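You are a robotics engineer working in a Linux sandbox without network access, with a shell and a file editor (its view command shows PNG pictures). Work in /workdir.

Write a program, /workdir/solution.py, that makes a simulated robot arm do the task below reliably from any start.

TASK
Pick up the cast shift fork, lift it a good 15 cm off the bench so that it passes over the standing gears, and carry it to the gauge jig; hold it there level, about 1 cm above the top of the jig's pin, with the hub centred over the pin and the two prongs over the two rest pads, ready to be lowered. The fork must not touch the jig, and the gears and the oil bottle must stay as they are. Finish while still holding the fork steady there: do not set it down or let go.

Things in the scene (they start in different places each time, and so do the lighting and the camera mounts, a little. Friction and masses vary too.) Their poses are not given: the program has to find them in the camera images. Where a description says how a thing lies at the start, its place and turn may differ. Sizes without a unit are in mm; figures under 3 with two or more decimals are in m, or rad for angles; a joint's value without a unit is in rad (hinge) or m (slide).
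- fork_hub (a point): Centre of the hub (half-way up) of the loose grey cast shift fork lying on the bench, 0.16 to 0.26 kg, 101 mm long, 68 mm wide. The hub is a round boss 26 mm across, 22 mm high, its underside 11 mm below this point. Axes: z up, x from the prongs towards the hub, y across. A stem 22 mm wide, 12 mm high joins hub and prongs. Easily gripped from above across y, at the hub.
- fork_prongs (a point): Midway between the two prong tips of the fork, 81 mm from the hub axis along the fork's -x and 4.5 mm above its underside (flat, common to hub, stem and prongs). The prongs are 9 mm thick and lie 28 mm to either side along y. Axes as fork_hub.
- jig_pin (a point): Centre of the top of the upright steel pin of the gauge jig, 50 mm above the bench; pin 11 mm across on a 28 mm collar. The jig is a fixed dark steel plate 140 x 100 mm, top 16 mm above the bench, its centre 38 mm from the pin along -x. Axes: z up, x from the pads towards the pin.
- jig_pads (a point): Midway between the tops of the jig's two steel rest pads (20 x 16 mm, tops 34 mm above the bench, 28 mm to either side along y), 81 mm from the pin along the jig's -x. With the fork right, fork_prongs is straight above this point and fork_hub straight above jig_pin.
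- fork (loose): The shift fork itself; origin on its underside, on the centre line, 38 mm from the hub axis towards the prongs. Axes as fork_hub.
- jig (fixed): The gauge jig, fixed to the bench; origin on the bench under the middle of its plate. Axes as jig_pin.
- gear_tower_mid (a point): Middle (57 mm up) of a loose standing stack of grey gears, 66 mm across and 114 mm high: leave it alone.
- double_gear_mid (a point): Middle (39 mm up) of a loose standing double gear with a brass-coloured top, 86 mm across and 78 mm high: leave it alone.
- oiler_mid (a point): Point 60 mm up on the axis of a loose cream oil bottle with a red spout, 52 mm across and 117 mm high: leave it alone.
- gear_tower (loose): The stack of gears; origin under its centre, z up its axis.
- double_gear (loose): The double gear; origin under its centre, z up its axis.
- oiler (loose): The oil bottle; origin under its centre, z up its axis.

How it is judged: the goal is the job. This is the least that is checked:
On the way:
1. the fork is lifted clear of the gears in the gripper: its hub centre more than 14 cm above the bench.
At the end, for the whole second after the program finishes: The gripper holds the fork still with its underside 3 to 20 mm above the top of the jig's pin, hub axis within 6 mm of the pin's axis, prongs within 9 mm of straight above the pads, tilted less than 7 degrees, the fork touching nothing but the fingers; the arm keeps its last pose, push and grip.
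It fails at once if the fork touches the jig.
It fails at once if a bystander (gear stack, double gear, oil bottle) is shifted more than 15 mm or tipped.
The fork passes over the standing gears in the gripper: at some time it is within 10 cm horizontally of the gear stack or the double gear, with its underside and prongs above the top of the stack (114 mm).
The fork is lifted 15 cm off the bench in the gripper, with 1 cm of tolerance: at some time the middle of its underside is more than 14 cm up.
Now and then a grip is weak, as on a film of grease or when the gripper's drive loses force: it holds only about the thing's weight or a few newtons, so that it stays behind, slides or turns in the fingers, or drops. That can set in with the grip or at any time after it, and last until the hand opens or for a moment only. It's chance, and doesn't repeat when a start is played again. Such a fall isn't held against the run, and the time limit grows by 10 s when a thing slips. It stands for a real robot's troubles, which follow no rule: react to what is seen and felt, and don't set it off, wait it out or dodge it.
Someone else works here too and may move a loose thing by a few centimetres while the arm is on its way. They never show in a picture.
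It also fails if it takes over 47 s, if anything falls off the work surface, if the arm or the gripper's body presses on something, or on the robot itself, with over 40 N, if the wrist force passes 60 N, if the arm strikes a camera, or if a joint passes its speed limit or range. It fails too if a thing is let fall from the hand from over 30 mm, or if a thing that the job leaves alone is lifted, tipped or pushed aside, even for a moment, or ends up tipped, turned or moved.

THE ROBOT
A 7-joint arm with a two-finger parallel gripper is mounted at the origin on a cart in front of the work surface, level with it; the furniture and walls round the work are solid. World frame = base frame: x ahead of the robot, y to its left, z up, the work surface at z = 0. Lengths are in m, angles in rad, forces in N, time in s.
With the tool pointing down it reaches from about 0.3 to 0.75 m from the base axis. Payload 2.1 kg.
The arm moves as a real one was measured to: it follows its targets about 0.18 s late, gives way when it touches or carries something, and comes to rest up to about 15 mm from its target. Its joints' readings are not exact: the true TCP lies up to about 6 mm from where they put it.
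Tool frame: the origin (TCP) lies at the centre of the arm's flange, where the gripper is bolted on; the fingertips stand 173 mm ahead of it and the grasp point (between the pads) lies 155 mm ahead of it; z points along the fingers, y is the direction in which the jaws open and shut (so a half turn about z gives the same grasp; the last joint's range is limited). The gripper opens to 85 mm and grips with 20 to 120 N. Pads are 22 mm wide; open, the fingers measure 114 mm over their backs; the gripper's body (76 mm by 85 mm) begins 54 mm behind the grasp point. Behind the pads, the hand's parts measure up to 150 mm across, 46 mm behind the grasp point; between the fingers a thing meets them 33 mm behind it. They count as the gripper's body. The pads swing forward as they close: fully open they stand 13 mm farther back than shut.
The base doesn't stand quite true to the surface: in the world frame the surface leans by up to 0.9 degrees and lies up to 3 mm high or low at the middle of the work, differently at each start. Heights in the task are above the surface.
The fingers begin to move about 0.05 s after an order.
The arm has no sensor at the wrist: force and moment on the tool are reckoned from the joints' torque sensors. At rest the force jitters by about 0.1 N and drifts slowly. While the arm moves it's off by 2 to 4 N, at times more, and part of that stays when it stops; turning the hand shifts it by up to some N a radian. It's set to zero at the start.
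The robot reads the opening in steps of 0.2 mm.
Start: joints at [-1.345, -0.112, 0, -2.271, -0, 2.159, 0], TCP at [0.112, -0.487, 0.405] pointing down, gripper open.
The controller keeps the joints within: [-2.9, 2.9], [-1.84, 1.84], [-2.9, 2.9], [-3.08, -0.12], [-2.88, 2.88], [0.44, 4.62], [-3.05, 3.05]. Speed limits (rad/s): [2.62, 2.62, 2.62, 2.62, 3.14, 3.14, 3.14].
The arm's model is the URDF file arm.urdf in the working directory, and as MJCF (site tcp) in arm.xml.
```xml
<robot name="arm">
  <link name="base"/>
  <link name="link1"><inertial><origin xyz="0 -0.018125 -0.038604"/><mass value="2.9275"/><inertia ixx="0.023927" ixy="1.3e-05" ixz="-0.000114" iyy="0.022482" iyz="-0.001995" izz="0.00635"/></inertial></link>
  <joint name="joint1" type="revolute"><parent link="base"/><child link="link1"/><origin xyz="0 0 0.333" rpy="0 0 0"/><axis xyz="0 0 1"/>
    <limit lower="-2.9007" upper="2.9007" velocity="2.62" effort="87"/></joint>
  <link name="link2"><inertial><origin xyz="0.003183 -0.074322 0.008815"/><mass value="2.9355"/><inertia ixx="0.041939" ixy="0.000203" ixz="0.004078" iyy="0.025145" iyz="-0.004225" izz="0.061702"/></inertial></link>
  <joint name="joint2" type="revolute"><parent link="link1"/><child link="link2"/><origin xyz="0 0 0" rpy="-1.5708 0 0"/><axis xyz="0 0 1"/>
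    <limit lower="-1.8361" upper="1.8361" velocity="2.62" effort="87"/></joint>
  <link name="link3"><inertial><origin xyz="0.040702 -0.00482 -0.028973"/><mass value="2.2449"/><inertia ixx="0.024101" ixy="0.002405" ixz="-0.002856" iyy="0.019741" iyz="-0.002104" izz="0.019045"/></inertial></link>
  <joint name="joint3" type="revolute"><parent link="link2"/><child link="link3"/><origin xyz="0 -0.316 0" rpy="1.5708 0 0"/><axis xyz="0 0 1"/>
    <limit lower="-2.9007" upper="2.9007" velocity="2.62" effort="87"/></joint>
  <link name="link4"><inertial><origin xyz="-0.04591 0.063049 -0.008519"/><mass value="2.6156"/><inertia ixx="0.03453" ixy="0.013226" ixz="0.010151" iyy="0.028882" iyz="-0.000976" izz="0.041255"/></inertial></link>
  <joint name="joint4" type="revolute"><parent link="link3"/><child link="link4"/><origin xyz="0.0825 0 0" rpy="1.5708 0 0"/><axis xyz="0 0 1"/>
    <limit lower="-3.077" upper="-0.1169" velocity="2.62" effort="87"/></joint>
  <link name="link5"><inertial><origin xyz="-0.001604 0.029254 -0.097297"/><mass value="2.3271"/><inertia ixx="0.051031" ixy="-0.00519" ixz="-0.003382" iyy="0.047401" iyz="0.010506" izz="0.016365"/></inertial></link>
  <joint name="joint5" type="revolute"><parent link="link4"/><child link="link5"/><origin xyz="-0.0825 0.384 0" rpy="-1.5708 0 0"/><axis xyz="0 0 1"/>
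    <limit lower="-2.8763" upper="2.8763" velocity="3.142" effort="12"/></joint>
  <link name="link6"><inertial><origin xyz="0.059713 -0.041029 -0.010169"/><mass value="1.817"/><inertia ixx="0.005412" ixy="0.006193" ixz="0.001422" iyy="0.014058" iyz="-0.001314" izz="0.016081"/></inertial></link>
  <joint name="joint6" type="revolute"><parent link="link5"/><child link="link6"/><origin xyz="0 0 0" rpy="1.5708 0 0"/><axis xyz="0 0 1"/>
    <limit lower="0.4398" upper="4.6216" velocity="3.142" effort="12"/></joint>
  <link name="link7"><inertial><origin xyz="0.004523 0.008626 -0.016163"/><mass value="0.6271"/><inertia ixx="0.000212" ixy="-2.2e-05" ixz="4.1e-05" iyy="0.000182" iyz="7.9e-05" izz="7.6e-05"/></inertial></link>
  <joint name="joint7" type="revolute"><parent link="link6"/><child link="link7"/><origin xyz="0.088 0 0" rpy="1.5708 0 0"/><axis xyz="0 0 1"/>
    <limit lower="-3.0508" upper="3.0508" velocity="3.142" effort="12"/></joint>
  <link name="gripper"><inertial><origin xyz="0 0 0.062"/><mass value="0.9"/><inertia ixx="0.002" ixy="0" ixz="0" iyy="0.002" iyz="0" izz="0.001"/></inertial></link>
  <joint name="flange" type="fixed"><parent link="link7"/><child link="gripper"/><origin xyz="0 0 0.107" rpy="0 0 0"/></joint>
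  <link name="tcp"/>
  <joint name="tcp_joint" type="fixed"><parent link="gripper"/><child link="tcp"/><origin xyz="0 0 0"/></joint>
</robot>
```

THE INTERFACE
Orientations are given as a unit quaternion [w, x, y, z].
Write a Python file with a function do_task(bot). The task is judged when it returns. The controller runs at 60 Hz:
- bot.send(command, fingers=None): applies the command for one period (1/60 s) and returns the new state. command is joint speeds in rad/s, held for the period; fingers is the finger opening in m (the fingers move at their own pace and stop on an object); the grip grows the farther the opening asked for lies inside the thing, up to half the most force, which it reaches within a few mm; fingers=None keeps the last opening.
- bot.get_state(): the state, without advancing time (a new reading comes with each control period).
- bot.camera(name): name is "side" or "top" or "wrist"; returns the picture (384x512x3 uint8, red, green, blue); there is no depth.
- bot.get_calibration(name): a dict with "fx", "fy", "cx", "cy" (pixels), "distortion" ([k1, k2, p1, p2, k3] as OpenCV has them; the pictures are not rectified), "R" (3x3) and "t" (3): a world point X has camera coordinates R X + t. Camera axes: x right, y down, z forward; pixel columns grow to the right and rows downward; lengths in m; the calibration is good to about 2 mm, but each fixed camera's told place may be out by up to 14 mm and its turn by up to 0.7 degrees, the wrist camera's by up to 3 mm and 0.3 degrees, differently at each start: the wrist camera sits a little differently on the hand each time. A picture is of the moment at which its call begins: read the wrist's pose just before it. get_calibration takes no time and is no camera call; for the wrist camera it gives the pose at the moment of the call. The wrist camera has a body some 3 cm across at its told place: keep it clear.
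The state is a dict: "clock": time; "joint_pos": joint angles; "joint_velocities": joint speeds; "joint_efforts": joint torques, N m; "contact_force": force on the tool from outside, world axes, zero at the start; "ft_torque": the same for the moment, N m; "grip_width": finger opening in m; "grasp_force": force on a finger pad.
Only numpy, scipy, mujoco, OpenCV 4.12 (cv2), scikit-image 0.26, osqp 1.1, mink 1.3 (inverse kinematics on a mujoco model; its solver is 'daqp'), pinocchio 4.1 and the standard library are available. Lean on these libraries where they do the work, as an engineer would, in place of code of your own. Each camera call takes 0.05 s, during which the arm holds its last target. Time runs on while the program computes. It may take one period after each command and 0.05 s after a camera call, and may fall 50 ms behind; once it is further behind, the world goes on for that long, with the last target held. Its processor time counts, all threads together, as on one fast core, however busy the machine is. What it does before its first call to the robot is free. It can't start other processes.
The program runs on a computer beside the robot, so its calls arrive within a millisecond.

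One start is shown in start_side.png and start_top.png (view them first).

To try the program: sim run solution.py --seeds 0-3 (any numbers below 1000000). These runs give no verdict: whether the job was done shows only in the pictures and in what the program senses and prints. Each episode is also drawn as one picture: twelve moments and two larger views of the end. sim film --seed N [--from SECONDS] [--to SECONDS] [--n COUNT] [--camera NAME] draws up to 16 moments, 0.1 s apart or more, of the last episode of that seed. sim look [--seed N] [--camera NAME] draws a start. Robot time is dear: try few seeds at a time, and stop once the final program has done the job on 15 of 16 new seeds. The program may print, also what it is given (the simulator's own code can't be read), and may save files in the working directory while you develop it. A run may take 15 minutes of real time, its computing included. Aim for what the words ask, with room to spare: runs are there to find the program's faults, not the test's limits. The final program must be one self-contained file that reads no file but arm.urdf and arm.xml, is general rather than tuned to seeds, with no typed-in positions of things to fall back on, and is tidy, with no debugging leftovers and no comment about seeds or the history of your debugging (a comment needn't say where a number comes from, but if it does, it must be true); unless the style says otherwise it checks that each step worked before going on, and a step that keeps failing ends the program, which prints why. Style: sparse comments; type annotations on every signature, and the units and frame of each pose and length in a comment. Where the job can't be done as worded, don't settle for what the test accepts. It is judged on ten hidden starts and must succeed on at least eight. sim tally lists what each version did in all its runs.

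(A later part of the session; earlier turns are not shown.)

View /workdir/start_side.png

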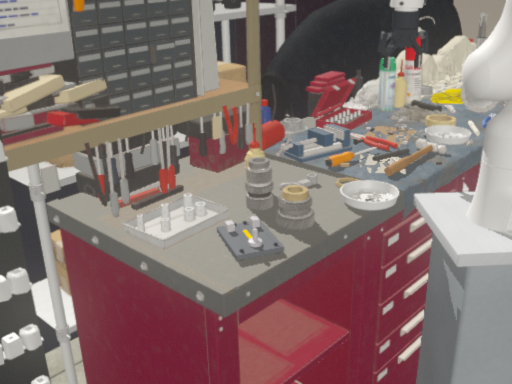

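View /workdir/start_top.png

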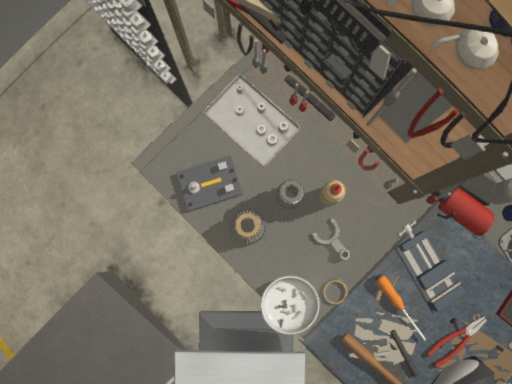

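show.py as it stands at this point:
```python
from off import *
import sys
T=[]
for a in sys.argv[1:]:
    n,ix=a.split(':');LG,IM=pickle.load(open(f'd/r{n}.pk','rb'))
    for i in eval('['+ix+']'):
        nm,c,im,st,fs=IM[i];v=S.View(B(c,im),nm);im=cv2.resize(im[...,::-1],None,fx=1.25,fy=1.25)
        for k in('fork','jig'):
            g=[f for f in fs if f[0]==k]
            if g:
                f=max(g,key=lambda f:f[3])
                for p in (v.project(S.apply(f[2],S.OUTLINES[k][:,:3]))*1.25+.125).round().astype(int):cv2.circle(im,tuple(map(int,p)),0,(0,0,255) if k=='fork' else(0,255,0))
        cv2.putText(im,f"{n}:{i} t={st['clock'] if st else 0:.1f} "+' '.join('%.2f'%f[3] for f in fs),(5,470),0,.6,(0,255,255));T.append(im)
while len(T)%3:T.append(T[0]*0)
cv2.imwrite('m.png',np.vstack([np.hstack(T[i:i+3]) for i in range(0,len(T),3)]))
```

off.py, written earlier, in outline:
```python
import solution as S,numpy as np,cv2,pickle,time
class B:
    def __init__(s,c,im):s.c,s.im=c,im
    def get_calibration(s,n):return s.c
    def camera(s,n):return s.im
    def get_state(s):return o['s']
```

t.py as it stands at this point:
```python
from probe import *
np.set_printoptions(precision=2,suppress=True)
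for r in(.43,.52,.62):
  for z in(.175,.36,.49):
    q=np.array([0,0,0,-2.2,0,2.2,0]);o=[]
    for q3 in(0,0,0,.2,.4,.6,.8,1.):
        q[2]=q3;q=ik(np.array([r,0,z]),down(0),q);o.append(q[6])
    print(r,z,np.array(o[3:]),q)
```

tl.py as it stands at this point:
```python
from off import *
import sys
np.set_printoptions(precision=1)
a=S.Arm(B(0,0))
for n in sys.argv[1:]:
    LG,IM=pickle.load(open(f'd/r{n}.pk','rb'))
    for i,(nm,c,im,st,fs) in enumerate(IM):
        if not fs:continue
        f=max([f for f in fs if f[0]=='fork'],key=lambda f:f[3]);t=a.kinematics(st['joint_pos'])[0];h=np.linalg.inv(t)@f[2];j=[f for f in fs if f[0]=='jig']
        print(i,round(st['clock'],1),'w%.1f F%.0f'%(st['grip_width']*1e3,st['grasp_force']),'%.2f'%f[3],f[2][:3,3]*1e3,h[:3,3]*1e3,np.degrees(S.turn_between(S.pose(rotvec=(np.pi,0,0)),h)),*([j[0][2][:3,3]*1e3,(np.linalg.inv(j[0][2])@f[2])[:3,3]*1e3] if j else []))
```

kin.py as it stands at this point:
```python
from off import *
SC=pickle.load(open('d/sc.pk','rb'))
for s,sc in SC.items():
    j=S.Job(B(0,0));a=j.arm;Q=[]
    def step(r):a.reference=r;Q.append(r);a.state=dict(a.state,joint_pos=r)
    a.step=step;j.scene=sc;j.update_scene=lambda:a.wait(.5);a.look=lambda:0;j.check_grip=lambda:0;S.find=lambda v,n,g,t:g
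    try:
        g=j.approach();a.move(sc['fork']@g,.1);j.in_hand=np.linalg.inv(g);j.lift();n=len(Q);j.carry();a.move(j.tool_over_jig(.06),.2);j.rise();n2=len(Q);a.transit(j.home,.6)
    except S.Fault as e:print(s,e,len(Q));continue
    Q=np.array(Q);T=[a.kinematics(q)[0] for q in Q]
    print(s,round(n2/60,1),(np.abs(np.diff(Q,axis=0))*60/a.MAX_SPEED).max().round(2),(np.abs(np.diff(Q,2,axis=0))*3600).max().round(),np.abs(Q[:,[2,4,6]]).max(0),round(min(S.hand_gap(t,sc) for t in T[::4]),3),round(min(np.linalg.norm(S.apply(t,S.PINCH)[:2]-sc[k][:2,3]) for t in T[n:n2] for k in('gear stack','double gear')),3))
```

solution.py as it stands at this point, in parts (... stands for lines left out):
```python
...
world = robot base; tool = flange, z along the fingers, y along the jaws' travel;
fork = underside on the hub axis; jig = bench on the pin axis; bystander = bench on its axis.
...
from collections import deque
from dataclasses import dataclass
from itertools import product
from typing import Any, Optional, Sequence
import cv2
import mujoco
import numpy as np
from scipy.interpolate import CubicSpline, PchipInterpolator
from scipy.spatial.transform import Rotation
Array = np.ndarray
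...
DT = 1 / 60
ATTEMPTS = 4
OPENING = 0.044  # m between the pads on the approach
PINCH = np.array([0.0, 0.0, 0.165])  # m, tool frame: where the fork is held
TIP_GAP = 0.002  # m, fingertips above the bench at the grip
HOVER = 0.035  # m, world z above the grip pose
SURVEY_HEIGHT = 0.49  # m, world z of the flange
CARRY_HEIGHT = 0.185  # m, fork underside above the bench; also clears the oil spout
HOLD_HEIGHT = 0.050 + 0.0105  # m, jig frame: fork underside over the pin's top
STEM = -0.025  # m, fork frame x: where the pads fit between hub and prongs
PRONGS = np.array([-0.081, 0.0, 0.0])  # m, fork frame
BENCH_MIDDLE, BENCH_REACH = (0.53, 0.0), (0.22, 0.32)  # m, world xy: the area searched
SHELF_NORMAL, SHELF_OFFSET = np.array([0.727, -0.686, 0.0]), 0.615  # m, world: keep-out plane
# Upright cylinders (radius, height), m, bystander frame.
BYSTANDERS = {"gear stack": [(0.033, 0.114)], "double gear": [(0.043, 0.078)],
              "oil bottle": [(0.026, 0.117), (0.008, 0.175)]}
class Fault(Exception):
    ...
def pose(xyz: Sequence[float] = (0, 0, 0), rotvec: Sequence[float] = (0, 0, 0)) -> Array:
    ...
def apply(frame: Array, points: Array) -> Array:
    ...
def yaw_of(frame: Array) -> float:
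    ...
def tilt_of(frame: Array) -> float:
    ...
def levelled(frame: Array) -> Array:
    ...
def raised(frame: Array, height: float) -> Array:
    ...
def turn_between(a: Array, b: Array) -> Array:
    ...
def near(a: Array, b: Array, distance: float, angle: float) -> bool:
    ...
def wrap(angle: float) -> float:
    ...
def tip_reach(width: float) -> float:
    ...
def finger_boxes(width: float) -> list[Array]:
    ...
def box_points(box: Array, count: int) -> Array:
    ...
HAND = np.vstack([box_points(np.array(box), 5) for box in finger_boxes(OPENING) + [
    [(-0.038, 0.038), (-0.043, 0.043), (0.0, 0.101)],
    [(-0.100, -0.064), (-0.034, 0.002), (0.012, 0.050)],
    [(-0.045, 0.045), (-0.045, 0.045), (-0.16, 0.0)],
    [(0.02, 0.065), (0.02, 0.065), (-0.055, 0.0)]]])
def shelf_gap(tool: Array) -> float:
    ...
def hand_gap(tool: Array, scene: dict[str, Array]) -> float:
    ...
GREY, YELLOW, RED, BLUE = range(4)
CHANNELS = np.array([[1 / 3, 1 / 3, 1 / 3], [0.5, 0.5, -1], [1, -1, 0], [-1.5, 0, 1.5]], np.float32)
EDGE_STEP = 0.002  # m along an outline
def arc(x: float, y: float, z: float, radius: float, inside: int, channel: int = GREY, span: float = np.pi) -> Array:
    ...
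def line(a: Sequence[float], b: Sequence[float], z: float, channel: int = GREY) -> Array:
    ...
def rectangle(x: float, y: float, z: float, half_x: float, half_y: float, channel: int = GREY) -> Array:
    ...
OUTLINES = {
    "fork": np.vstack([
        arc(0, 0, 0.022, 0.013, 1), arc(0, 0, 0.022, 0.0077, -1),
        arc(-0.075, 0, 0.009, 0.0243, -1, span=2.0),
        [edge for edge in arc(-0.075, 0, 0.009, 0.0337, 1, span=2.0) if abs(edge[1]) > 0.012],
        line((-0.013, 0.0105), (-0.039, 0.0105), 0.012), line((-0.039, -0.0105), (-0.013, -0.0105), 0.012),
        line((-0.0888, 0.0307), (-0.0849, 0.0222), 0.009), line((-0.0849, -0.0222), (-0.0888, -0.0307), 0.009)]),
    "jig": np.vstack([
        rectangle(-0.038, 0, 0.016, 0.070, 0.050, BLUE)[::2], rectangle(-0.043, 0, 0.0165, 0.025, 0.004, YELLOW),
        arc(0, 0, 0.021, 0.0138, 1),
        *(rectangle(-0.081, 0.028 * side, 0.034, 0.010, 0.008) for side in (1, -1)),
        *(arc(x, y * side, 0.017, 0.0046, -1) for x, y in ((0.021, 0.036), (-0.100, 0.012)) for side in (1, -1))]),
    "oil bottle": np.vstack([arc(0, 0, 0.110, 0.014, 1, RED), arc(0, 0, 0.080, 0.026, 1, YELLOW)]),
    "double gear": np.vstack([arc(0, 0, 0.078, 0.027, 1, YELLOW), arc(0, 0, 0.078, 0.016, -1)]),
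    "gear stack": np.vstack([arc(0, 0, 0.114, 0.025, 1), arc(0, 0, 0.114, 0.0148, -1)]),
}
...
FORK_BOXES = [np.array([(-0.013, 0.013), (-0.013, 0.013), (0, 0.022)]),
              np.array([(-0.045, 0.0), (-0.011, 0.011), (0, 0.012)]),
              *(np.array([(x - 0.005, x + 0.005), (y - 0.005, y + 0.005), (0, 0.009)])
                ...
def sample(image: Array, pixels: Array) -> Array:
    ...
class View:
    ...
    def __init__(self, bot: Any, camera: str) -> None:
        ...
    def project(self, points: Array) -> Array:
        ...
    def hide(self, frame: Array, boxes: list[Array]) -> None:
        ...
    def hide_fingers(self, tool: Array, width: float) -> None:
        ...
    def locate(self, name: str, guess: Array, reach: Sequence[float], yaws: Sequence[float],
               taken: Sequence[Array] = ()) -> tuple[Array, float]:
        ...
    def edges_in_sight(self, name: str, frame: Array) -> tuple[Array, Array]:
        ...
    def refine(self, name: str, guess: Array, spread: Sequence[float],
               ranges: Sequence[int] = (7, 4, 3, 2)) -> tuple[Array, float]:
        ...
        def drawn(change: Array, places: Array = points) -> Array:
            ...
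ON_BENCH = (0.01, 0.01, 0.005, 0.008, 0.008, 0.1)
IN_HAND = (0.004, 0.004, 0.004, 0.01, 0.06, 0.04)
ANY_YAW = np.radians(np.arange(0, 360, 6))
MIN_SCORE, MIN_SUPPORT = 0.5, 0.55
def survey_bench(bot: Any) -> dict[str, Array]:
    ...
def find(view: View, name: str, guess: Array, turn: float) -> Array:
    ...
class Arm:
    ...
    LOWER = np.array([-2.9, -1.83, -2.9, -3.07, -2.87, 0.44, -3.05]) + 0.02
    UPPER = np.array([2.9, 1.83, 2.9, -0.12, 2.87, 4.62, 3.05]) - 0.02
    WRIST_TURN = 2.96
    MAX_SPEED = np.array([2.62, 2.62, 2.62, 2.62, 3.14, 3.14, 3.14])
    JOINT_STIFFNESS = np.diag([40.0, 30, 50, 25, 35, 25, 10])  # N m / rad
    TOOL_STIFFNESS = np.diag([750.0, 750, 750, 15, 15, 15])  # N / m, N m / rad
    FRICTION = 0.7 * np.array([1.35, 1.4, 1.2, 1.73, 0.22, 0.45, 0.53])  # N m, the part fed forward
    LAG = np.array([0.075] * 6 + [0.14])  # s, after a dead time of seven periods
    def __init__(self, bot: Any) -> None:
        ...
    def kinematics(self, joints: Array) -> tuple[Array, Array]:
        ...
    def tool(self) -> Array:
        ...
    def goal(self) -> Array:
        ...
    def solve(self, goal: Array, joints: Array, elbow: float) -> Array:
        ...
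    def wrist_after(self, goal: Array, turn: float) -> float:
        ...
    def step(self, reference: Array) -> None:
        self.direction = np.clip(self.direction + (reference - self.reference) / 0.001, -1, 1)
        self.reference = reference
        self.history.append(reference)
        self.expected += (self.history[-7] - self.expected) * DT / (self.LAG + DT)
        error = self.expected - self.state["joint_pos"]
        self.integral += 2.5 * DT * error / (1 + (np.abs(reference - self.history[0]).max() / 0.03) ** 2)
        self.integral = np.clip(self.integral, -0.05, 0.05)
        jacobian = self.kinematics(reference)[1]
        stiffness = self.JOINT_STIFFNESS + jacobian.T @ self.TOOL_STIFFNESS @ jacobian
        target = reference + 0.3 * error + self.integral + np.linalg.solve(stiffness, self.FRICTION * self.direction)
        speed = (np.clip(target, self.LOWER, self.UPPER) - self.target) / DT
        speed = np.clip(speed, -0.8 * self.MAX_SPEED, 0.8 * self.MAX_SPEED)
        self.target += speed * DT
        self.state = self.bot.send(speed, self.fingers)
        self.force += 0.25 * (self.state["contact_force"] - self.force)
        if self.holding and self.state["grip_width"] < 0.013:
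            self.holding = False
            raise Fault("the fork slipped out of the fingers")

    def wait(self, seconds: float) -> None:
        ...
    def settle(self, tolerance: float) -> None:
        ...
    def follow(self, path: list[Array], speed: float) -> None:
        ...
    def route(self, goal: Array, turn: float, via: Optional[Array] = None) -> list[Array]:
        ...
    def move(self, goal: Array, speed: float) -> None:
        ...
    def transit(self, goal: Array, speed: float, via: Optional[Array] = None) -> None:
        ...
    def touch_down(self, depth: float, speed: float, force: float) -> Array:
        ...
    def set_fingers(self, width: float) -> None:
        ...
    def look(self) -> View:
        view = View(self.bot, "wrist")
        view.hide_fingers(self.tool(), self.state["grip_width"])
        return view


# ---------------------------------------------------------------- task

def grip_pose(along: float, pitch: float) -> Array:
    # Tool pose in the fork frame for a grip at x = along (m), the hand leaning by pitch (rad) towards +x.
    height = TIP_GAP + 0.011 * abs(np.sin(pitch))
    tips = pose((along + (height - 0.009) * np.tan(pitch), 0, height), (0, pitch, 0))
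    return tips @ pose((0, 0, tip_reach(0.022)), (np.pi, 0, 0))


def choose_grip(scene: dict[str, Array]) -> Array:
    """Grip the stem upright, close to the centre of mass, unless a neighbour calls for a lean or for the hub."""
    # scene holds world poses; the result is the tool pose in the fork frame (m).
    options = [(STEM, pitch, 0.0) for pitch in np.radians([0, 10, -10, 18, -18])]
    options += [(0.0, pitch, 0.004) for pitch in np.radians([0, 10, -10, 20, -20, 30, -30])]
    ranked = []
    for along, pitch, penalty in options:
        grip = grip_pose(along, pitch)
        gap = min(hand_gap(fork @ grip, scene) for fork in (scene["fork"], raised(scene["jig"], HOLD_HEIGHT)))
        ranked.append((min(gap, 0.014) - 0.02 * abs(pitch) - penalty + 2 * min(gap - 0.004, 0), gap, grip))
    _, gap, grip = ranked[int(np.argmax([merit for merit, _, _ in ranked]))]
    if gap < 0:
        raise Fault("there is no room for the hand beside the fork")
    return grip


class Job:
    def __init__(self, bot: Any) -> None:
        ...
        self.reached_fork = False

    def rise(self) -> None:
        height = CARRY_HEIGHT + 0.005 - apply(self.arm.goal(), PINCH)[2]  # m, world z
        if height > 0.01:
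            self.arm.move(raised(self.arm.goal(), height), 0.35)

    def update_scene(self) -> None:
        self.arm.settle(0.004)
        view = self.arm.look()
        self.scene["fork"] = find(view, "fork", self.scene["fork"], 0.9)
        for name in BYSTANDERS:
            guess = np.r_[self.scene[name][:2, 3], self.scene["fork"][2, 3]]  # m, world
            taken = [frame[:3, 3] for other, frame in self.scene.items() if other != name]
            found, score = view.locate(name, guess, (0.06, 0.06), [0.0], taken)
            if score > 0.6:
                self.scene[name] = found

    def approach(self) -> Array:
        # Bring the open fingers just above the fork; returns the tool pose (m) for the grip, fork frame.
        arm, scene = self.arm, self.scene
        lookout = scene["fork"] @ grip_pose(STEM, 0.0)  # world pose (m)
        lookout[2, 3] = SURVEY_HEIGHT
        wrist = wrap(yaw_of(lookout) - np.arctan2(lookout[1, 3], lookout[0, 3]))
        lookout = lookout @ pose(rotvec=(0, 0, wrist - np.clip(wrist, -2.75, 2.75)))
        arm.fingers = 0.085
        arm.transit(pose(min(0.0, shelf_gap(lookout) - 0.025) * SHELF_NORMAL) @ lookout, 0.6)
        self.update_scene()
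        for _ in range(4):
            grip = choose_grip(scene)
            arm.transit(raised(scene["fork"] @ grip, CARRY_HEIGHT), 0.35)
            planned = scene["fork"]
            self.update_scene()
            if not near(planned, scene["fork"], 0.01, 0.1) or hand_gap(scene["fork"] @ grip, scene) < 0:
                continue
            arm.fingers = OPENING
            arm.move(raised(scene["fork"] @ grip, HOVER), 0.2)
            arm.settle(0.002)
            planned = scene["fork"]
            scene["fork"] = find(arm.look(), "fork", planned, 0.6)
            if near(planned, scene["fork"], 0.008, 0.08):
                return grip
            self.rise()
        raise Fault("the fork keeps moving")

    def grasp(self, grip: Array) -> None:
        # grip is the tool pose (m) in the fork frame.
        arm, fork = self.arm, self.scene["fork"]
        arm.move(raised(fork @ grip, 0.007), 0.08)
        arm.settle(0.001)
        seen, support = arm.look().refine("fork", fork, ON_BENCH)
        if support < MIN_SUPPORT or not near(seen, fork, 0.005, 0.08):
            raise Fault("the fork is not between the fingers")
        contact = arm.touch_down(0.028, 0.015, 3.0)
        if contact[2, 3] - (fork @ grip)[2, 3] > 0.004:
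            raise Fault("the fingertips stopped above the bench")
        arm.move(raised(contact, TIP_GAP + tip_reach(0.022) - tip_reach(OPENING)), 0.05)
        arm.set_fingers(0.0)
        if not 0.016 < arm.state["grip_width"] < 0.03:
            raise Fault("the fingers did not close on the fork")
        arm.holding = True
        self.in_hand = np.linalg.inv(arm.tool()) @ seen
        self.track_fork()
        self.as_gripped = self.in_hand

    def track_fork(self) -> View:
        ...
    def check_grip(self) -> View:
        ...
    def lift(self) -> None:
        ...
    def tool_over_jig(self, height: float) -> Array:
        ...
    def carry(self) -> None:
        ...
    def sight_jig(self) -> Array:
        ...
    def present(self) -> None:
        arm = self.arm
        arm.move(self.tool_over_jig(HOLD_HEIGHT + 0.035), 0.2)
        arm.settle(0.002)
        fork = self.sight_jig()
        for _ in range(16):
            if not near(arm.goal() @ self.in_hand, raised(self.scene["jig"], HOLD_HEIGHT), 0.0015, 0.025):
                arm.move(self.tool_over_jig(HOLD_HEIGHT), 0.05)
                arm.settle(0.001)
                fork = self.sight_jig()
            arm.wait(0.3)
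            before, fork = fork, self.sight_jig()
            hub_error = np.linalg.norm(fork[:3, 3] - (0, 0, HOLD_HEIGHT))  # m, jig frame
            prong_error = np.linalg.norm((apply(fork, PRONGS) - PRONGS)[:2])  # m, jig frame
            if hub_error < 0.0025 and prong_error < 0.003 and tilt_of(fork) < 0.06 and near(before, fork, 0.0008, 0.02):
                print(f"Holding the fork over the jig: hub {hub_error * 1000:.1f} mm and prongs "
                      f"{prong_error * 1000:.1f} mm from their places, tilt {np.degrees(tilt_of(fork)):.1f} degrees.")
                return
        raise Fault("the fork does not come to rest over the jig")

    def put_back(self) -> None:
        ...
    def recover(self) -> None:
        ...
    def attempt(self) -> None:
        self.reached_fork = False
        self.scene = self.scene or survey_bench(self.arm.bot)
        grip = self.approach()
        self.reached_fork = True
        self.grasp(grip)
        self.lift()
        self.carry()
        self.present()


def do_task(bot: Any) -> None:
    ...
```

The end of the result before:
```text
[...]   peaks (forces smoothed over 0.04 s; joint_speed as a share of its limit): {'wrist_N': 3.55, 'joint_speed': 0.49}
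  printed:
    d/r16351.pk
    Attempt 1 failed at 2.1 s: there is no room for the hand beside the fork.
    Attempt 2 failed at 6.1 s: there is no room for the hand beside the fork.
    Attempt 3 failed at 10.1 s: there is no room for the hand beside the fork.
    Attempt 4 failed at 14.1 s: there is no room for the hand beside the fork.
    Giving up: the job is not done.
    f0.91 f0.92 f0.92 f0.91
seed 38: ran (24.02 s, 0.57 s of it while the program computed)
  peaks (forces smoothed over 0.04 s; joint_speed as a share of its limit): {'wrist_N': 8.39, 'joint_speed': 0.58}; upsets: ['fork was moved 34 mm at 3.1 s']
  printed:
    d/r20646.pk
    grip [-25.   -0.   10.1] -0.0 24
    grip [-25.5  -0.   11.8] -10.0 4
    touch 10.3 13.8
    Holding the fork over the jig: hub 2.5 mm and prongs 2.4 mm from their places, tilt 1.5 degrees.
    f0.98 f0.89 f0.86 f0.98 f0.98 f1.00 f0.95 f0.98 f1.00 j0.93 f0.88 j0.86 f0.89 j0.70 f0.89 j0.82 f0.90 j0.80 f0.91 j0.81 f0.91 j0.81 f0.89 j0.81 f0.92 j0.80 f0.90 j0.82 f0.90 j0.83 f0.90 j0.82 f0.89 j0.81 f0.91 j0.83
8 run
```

```bash
cd /workdir; python3 show.py 76756:0,1 45820:2 16351:0,1 20646:2
cat > t.py <<'E'
from off import *
a=S.Arm(B(0,0));X={}
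for n in(76756,16351,45820,20646,87279):
    LG,IM=pickle.load(open(f'd/r{n}.pk','rb'));sc=S.survey_bench(B(*IM[0][1:3]));print(n,{k:v[:2,3].round(3) for k,v in sc.items()})
    nm,c,im,st,fs=IM[1];v=S.View(B(c,im),nm);v.hide_fingers(a.kinematics(st['joint_pos'])[0],st['grip_width'])
    sc['fork']=S.find(v,'fork',sc['fork'],.9);print(sc['fork'][:3,3],S.yaw_of(sc['fork']))
    for k in S.BYSTANDERS:
        f,s=v.locate(k,sc[k][:3,3],(.06,.06),[0]);print(k,(f-sc[k])[:2,3],round(s,2))
        if s>.6:sc[k]=f
        print('   rel',S.apply(np.linalg.inv(sc['fork']),sc[k][:3,3]))
    X[n]=sc
    for al in(S.STEM,0):print([(p,*[round(1e3*g(f@S.grip_pose(al,np.radians(p)))) for f in(sc['fork'],S.raised(sc['jig'],.06)) for g in(S.shelf_gap,lambda t:S.hand_gap(t,sc))]) for p in(-30,-20,-10,0,10,20,30)])
pickle.dump(X,open('d/x.pk','wb'))
E
python3 t.py; python3 tl.py 20646 | tail -15
```

View /workdir/m.png

```text
76756 {'fork': array([ 0.472, -0.058]), 'jig': array([ 0.458, -0.208]), 'oil bottle': array([ 0.556, -0.15 ]), 'double gear': array([ 0.39, -0.08]), 'gear stack': array([0.432, 0.016])}
[ 0.4799 -0.0644 -0.0059] -2.409242965484037
gear stack [ 0.006 -0.006] 0.86
   rel [-0.0185 -0.0833  0.0059]
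double gear [ 0.008 -0.006] 0.71
   rel [ 0.0754 -0.0387  0.0059]
oil bottle [ 0.004 -0.008] 0.74
   rel [0.0031 0.1232 0.0059]
[(-30, 146, -4, -93, -93), (-20, 147, -9, -46, -46), (-10, 148, -18, -5, -5), (0, 150, -19, 19, 19), (10, 151, -19, 40, 21), (20, 152, -18, 64, 21), (30, 153, -11, 90, 22)]
[(-30, 148, -17, -70, -70), (-20, 149, -19, -22, -22), (-10, 151, -19, 19, 19), (0, 152, -18, 43, 23), (10, 153, -16, 64, 24), (20, 154, -23, 88, 26), (30, 155, -33, 114, 30)]
16351 {'fork': array([ 0.542, -0.25 ]), 'jig': array([0.55, 0.11]), 'oil bottle': array([ 0.574, -0.076]), 'double gear': array([ 0.476, -0.062]), 'gear stack': array([ 0.606, -0.17 ])}
[ 0.5393 -0.26   -0.0038] 0.596369234080166
gear stack [ 0.   -0.01] 0.87
   rel [0.1001 0.0288 0.0038]
double gear [-0.004 -0.012] 0.68
   rel [0.0488 0.1917 0.0038]
oil bottle [-0.024 -0.036] 0.42
   rel [0.132  0.1328 0.0038]
[(-30, -12, -12, 68, -7), (-20, -15, -15, 111, 7), (-10, -21, -21, 158, 27), (0, -28, -28, 180, 51), (10, -36, -36, 199, 73), (20, -43, -43, 221, 96), (30, -50, -50, 243, 107)]
[(-30, -17, -17, 90, 10), (-20, -20, -20, 133, 28), (-10, -26, -26, 180, 51), (0, -33, -33, 202, 68), (10, -41, -41, 221, 85), (20, -49, -49, 243, 105), (30, -56, -56, 265, 127)]
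45820 {'fork': array([ 0.51, -0.1 ]), 'jig': array([0.592, 0.09 ]), 'oil bottle': array([ 0.66 , -0.172]), 'double gear': array([ 0.422, -0.03 ]), 'gear stack': array([ 0.418, -0.154])}
[ 0.4989 -0.1096 -0.0055] 2.119372259821067
gear stack [-0.01  -0.012] 0.46
   rel [0.0043 0.0922 0.0055]
double gear [-0.01  -0.008] 0.7
   rel [0.1064 0.0368 0.0055]
oil bottle [-0.01  -0.008] 0.86
   rel [-0.1389 -0.0922  0.0055]
[(-30, -56, -56, 43, 43), (-20, -8, -8, 81, 79), (-10, 31, 3, 121, 91), (0, 56, -5, 150, 99), (10, 77, -10, 167, 105), (20, 101, -10, 186, 113), (30, 127, -10, 195, 120)]
[(-30, -32, -32, 62, 62), (-20, 16, -4, 100, 93), (-10, 56, -10, 140, 102), (0, 80, -10, 169, 112), (10, 101, -10, 186, 121), (20, 125, -8, 205, 129), (30, 152, -11, 214, 135)]
20646 {'fork': array([ 0.594, -0.012]), 'jig': array([ 0.458, -0.176]), 'oil bottle': array([ 0.608, -0.238]), 'double gear': array([ 0.424, -0.052]), 'gear stack': array([ 0.63 , -0.148])}
[ 0.5951 -0.027  -0.0049] 0.3273623991100923
gear stack [-0.01  -0.004] 0.39
   rel [-0.0059 -0.1258  0.0049]
double gear [ 0.004 -0.012] 0.44
   rel [-0.1701  0.0313  0.0049]
oil bottle [ 0.002 -0.018] 0.51
   rel [-0.0557 -0.2039  0.0049]
[(-30, 127, -19, -53, -53), (-20, 117, 4, -12, -12), (-10, 102, 25, 32, 32), (0, 88, 24, 57, 57), (10, 70, 24, 75, 62), (20, 54, 24, 96, 51), (30, 39, 24, 112, 43)]
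[(-30, 115, -19, -33, -33), (-20, 105, 4, 8, 8), (-10, 90, 24, 52, 52), (0, 76, 24, 78, 56), (10, 58, 24, 96, 50), (20, 42, 27, 117, 42), (30, 27, 27, 133, 33)]
87279 {'fork': array([0.514, 0.044]), 'jig': array([ 0.53 , -0.144]), 'oil bottle': array([ 0.656, -0.18 ]), 'double gear': array([ 0.394, -0.074]), 'gear stack': array([ 0.532, -0.05 ])}
[ 0.5306  0.0326 -0.0054] 0.5881002408110759
gear stack [ 0.016 -0.01 ] 0.81
   rel [-0.0369 -0.0867  0.0054]
double gear [ 0.016 -0.006] 0.59
   rel [-0.1728 -0.0129  0.0054]
oil bottle [-0.02  0.02] 0.36
   rel [-0.0137 -0.2465  0.0054]
[(-30, 196, -19, -44, -44), (-20, 193, -15, -14, -14), (-10, 186, -15, 19, 19), (0, 179, -15, 52, 34), (10, 171, -12, 60, 29), (20, 163, -4, 68, 19), (30, 156, 2, 75, 10)]
[(-30, 190, -15, -29, -29), (-20, 187, -15, 1, 1), (-10, 180, -14, 34, 27), (0, 174, -4, 68, 20), (10, 165, 7, 75, 14), (20, 157, 14, 84, 6), (30, 150, 19, 90, -3)]
8 12.6 w19.7 F62 0.98 [589.4 -57.8 192.7] [ 22.1   0.4 179.7] [-1.5 -9.3  0.4]
9 14.9 w19.7 F62 1.00 [ 459.9 -177.5  183.2] [ 22.    0.5 179.5] [-1.8 -9.5  0.5] [ 450.6 -191.9    2.1] [ 10.  -12.3 181.2]
10 16.6 w19.7 F62 0.88 [ 448.6 -191.5   97.1] [ 22.2   0.6 179.7] [-1.9 -9.3  0.5] [ 449.8 -190.2    1.2] [-3.1  1.1 95.8]
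11 18.8 w19.7 F62 0.89 [ 450.4 -190.7   61.4] [ 22.3   0.5 179.8] [-1.9 -9.2  0.4] [ 449.6 -190.     1.4] [-2.2 -0.9 59.9]
12 19.2 w19.7 F62 0.89 [ 450.2 -190.6   61.1] [ 22.3   0.5 179.8] [-1.9 -9.2  0.4] [ 449.4 -189.4    1.6] [-2.6 -0.7 59.4]
13 19.5 w19.7 F62 0.90 [ 450.  -190.5   60.9] [ 22.3   0.5 179.8] [-1.9 -9.2  0.4] [ 449.3 -189.3    1.6] [-2.5 -0.5 59.3]
14 19.9 w19.7 F62 0.91 [ 449.9 -190.5   60.8] [ 22.3   0.5 179.8] [-1.9 -9.2  0.4] [ 449.4 -189.3    1.5] [-2.6 -0.4 59.3]
15 20.2 w19.7 F62 0.91 [ 449.9 -190.4   60.8] [ 22.3   0.5 179.8] [-1.9 -9.2  0.4] [ 449.3 -189.3    1.5] [-2.5 -0.4 59.3]
16 20.6 w19.7 F62 0.89 [ 449.9 -190.4   60.8] [ 22.3   0.5 179.8] [-1.9 -9.2  0.4] [ 449.4 -189.4    1.5] [-2.5 -0.3 59.3]
17 20.9 w19.7 F62 0.92 [ 449.9 -190.4   60.8] [ 22.3   0.5 179.8] [-1.8 -9.2  0.4] [ 449.4 -189.4    1.5] [-2.5 -0.3 59.3]
18 21.3 w19.7 F62 0.90 [ 449.9 -190.4   60.8] [ 22.3   0.4 179.8] [-1.8 -9.2  0.4] [ 449.4 -189.4    1.4] [-2.5 -0.3 59.3]
19 21.6 w19.7 F62 0.90 [ 449.9 -190.4   60.8] [ 22.3   0.4 179.8] [-1.8 -9.2  0.4] [ 449.4 -189.4    1.4] [-2.5 -0.4 59.3]
20 22.0 w19.7 F62 0.90 [ 449.9 -190.5   60.8] [ 22.2   0.5 179.8] [-1.8 -9.2  0.4] [ 449.3 -189.4    1.5] [-2.5 -0.4 59.2]
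21 22.3 w19.7 F62 0.89 [ 449.8 -190.4   60.9] [ 22.3   0.5 179.8] [-1.8 -9.2  0.4] [ 449.4 -189.4    1.5] [-2.4 -0.5 59.4]
22 22.7 w19.7 F62 0.91 [ 449.7 -190.4   61.3] [ 22.2   0.4 179.8] [-1.8 -9.2  0.4] [ 449.4 -189.5    1.4] [-2.4 -0.3 59.9]
```

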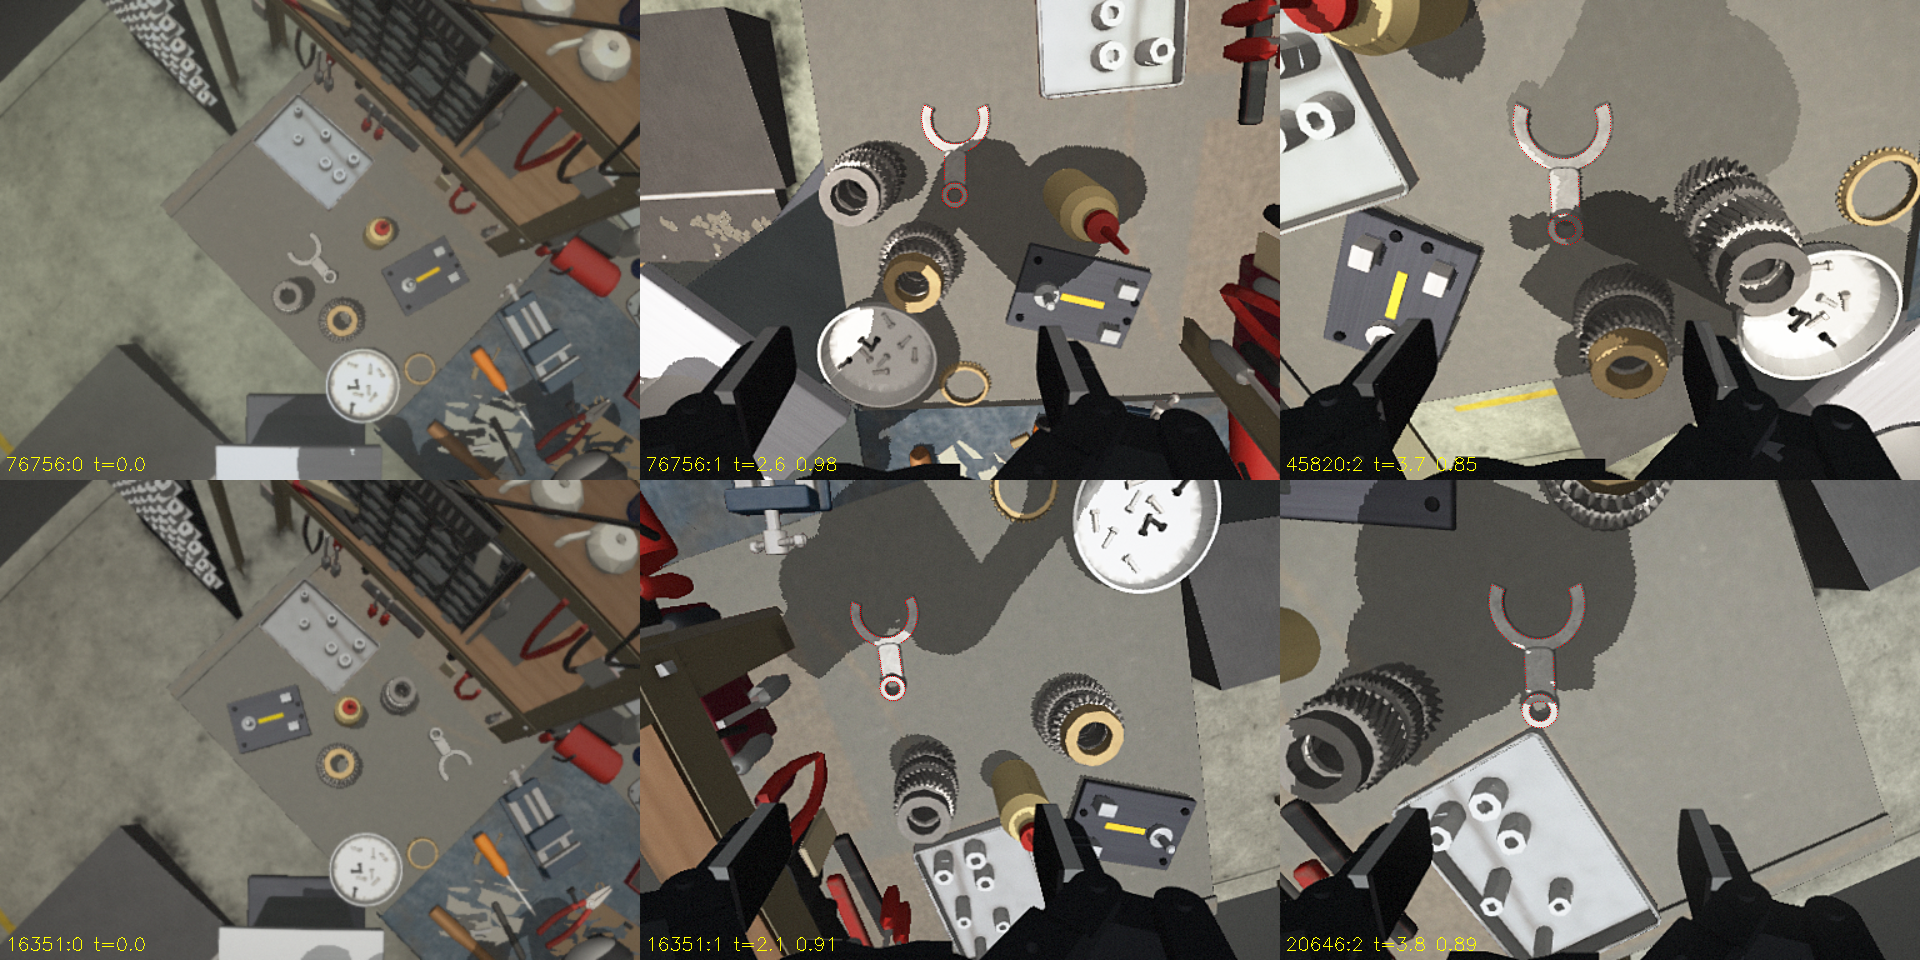

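```bash
cd /workdir; python3 - <<'E'
s=open('solution.py').read()
def R(a,b):
    global s
    assert s.count(a)==1,a
    s=s.replace(a,b)
a=s.index("def grip_pose(");b=s.index("        gap = min(hand_gap(fork")
s=s[:a]+'''def grip_pose(site: Array, pitch: float) -> Array:
    # Tool pose (m, fork frame) for a grip across a site's y axis, leaning by pitch (rad) towards its x axis.
    height = TIP_GAP + 0.011 * abs(np.sin(pitch))
    tips = pose(((height - 0.009) * np.tan(pitch), 0, height), (0, pitch, 0))
    return site @ tips @ pose((0, 0, tip_reach(0.018)), (np.pi, 0, 0))


def prong_site(angle: float) -> Array:
    # Pose (m, fork frame) on the prongs' ring at angle (rad) from the stem, with the camera on the hub's side.
    return pose((-0.075, 0, 0), (0, 0, angle)) @ pose((0.029, 0, 0), (0, 0, np.copysign(np.pi / 2, angle)))


def choose_grip(scene: dict[str, Array]) -> Array:
    """Grip the stem upright, near the centre of mass, unless neighbours call for a lean, the hub or a prong."""
    # scene holds world poses; the result is the tool pose in the fork frame (m).
    options = [(pose(STEM), pitch, 0.0) for pitch in np.radians([0, 10, -10, 18, -18])]
    options += [(pose(), pitch, 0.003) for pitch in np.radians([0, 10, -10, 20, -20, 30, -30])]
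    options += [(prong_site(angle), pitch, 0.012)
                for angle, pitch in np.radians(list(product([80, -80, 55, -55], [0, 10, -10])))]
    ranked = []
    for site, pitch, penalty in options:
        grip = grip_pose(site, pitch)
'''+s[b:]
R("STEM = -0.025  # m, fork frame x:","STEM = (-0.025, 0.0, 0.0)  # m, fork frame:")
R("grip_pose(STEM, 0.0)","grip_pose(pose(STEM), 0.0)")
R("TIP_GAP + tip_reach(0.022)","TIP_GAP + tip_reach(0.018)")
R('["grip_width"] < 0.013','["grip_width"] < 0.003');R("if not 0.016 <","if not 0.005 <")
R('''        self.scene["fork"] = find(view, "fork", self.scene["fork"], 0.9)
        for name in BYSTANDERS:
            guess = np.r_[self.scene[name][:2, 3], self.scene["fork"][2, 3]]  # m, world
            taken = [frame[:3, 3] for other, frame in self.scene.items() if other != name]
            found, score = view.locate(name, guess, (0.06, 0.06), [0.0], taken)
            if score > 0.6:
                self.scene[name] = found
''','''        seen = {"fork": find(view, "fork", scene["fork"], 0.9)}
        for name in BYSTANDERS:
            guess = np.r_[scene[name][:2, 3], seen["fork"][2, 3]]  # m, world
            taken = [frame[:3, 3] for other, frame in scene.items() if other != name]
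            found, score = view.locate(name, guess, (0.06, 0.06), [0.0], taken)
            if score > 0.55:
                seen[name] = found
        shifts = [(seen[name] - scene[name])[:3, 3] for name in seen]  # m, world
        offset = pose(np.median(shifts + [np.zeros(3)] * (len(shifts) < 3), axis=0))
        scene.update({name: seen.get(name, offset @ frame) for name, frame in scene.items()})
''')
R('''    def update_scene(self) -> None:
        self.arm.settle(0.004)
        view = self.arm.look()
''','''    def update_scene(self, from_top: bool = False) -> None:
        """Look again with the wrist camera; things out of sight inherit the correction of the others."""
        self.arm.settle(0.004)
        view, scene = self.arm.look(), self.scene
''')
R('''        shifts = [(seen[name] - scene[name])[:3, 3] for name in seen]  # m, world
        offset = pose(np.median(shifts + [np.zeros(3)] * (len(shifts) < 3), axis=0))
''','''        shifts = [(seen[name] - scene[name])[:3, 3] for name in seen]  # m, world; the fork's comes first
        offset = pose(np.median(shifts[1:] or shifts, axis=0)) if from_top else pose()
''')
R("0.6)\n        self.update_scene()","0.6)\n        self.update_scene(from_top)")
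R("def approach(self)","def approach(self, from_top: bool)")
R('''        self.scene = self.scene or survey_bench(self.arm.bot)
        grip = self.approach()''','''        from_top = not self.scene
        if from_top:
            self.scene = survey_bench(self.arm.bot)
        grip = self.approach(from_top)''')
R("        for _ in range(16):","        for tolerance in np.linspace(0.002, 0.004, 12):  # m")
R("hub_error < 0.0025 and prong_error < 0.003","max(hub_error, prong_error) < tolerance")
R("HOLD_HEIGHT), 0.0015","HOLD_HEIGHT), 0.0012")
open('solution.py','w').write(s)
E
sed -i 's/update_scene=lambda:/update_scene=lambda f=0:/; s/^for s,sc in SC.items/SC.update(pickle.load(open("d\/x.pk","rb")))\nfor s,sc in SC.items/; s/print(s,round/print(s,S.apply(g,S.PINCH)[:2],round/' kin.py; python3 kin.py
cat solution.py hook.txt > dbg.py; sim run dbg.py --seeds 35,37; python3 tl.py 76756 16351
```

```text
seed 35: ran (23.14 s, 0.56 s of it while the program computed)
  peaks (forces smoothed over 0.04 s; joint_speed as a share of its limit): {'wrist_N': 9.71, 'joint_speed': 0.64}; upsets: ['fork was moved 22 mm at 3.3 s']
  printed:
    d/r76756.pk
    grip [-70.   28.6  10.2] -0.0 31
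    grip [-25.   -0.   10.2] -0.0 4
    touch 5.9 8.5
    Holding the fork over the jig: hub 1.6 mm and prongs 1.5 mm from their places, tilt 0.7 degrees.
    f0.98 f0.95 f0.90 f0.94 f0.96 f0.96 f0.90 f0.90 f0.97 j0.97 f0.96 j0.98 f0.96 j0.93 f0.96 j0.95
seed 37: ran (32.63 s, 1.03 s of it while the program computed)
  peaks (forces smoothed over 0.04 s; joint_speed as a share of its limit): {'wrist_N': 9.67, 'joint_speed': 0.61}
  printed:
    d/r16351.pk
    grip [-70.   28.6  10.2] -0.0 18
    touch 5.6 9.5
    Attempt 1 failed at 10.1 s: the fork slipped out of the fingers.
    grip [-70.5  28.7  12. ] -10.0 20
    touch 5.1 9.5
    Holding the fork over the jig: hub 1.0 mm and prongs 0.8 mm from their places, tilt 0.3 degrees.
    f0.91 f0.98 f0.93 f0.91 f0.60 f0.87 f0.83 f0.88 f0.61 f0.51 f0.89 f0.99 f0.95 f0.92 f0.33 f0.96 f0.93 f0.91 f0.64 f0.90 f0.94 f0.93 f0.93 j0.97 f0.92 j0.96 f0.93 j0.97 f0.94 j0.96
seed 35 drawn, picture: /workdir/pics/film_19_35.png
seed 37 drawn, picture: /workdir/pics/film_19_37.png
2 run
1 2.6 w84.9 F0 0.98 [479.9 -64.3  -5.8] [ 20.5  -9.4 493. ] [ 0.3 -0.3  0.5]
2 4.8 w84.9 F0 0.95 [488.7 -82.2  -5. ] [-75.6   5.  361.9] [ -0.1  -0.  169.2]
3 7.0 w84.9 F0 0.90 [481.5 -84.9  -4.5] [ 31.9   5.5 360.4] [-0.  -0.2  1.3]
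4 9.1 w44.1 F0 0.94 [479.8 -82.7  -1.9] [ 23.9   1.8 206.3] [-0.1 -0.5 -0. ]
5 11.0 w44.1 F0 0.96 [479.7 -82.5  -1.4] [ 24.8   0.3 182.8] [-0.  -0.6 -0.1]
6 12.6 w19.7 F62 0.96 [480.4 -83.9  -1.3] [ 26.9   0.1 178.1] [-0.1 -0.9 -0.4]
7 13.6 w19.7 F61 0.90 [477.9 -83.6  15.7] [ 27.    0.1 178.2] [-0.1 -0.8 -0.4]
8 15.0 w19.7 F61 0.90 [474.8 -83.1 187.7] [ 27.    0.2 178.1] [-0.2 -0.8 -0.3]
9 18.3 w19.7 F61 0.97 [ 462.3 -214.2  176.3] [ 26.9   0.1 178.1] [-0.4 -0.9 -0.3] [ 464.1 -209.6   -1.8] [ -3.4   3.7 178.1]
10 19.6 w19.7 F61 0.96 [ 463.  -210.5   91.9] [ 27.   -0.1 178.2] [-0.3 -0.8 -0.3] [ 463.2 -208.    -2.3] [-2.9  1.2 94.1]
11 21.4 w19.7 F61 0.96 [ 463.8 -208.3   59.2] [ 27.   0. 178.] [-0.4 -0.7 -0.3] [ 462.8 -207.4   -2.2] [-1.9 -0.4 61.3]
12 21.8 w19.7 F61 0.96 [ 463.5 -208.1   58.8] [ 27.    0.1 178. ] [-0.4 -0.7 -0.2] [ 462.9 -207.5   -2.1] [-1.5 -0.3 60.9]
1 2.2 w84.9 F0 0.91 [ 539.4 -260.    -3.9] [ 33.8  54.9 490.4] [-0.2  0.1 -5.1]
2 4.5 w84.9 F0 0.98 [ 532.7 -256.6   -4.1] [-71.6 -10.2 361.1] [  0.   -0.3 170.8]
3 6.5 w44.1 F0 0.93 [ 531.3 -253.4   -0.1] [-74.6 -13.3 204.7] [  0.3  -0.5 170. ]
4 7.7 w44.1 F0 0.91 [ 531.2 -252.9    0.6] [-73.5 -16.3 181.7] [  0.1  -0.7 170. ]
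5 9.5 w9.0 F61 0.88 [ 532.5 -257.     0.8] [-72.3 -18.1 178.6] [ -0.1  -2.8 173.4]
7 15.4 w84.9 F0 0.89 [ 542.  -266.8   -5.2] [ 43.6  57.4 493.5] [-0.1  0.1 -4.9]
8 17.8 w84.9 F0 0.99 [ 534.7 -263.3   -4.6] [-37.2  -7.7 372.2] [ 14.4   1.5 170.2]
9 19.4 w44.1 F0 0.95 [ 532.9 -260.5   -1.2] [-65.  -12.9 219.9] [ 15.2   1.4 168.9]
10 20.6 w44.1 F0 0.92 [ 532.6 -260.3   -0.1] [-70.6 -16.  194.7] [ 15.4   0.7 169.2]
11 22.4 w9.0 F57 0.96 [ 532.5 -264.5   -2.9] [-68.6 -19.6 195.8] [ 19.2  -0.6 173.4]
12 23.4 w9.0 F57 0.94 [ 534.6 -265.1   11.9] [-68.3 -19.8 197.1] [ 20.7  -1.  173.4]
13 24.8 w9.0 F57 0.93 [ 529.6 -263.5  184.7] [-68.3 -19.9 197.2] [ 20.8  -1.5 173.4]
14 27.4 w9.0 F57 0.93 [552.7  98.  178.4] [-68.6 -19.8 197. ] [ 19.7  -1.4 173.5] [548.8 101.   -6.9] [ -4.   -2.8 185.2]
15 29.4 w9.0 F57 0.92 [547.1 100.3  89. ] [-68.6 -19.8 196.6] [ 19.9  -1.5 173.5] [547.1 101.8  -6. ] [-1.8  0.6 95. ]
16 30.9 w9.0 F57 0.93 [547.3 101.8  54.8] [-68.7 -19.8 196.4] [ 19.8  -1.6 173.5] [546.5 102.1  -5.8] [-0.8 -0.6 60.7]
17 31.3 w9.0 F57 0.94 [547.4 101.9  54.8] [-68.7 -19.8 196.4] [ 19.9  -1.7 173.5] [546.5 102.1  -5.8] [-0.7 -0.7 60.6]
Traceback (most recent call last):
  File "/workdir/kin.py", line 9, in <module>
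    g=j.approach();a.move(sc['fork']@g,.1);j.in_hand=np.linalg.inv(g);j.lift();n=len(Q);j.carry();a.move(j.tool_over_jig(.06),.2);j.rise();n2=len(Q);a.transit(j.home,.6)
TypeError: Job.approach() missing 1 required positional argument: 'from_top'
```

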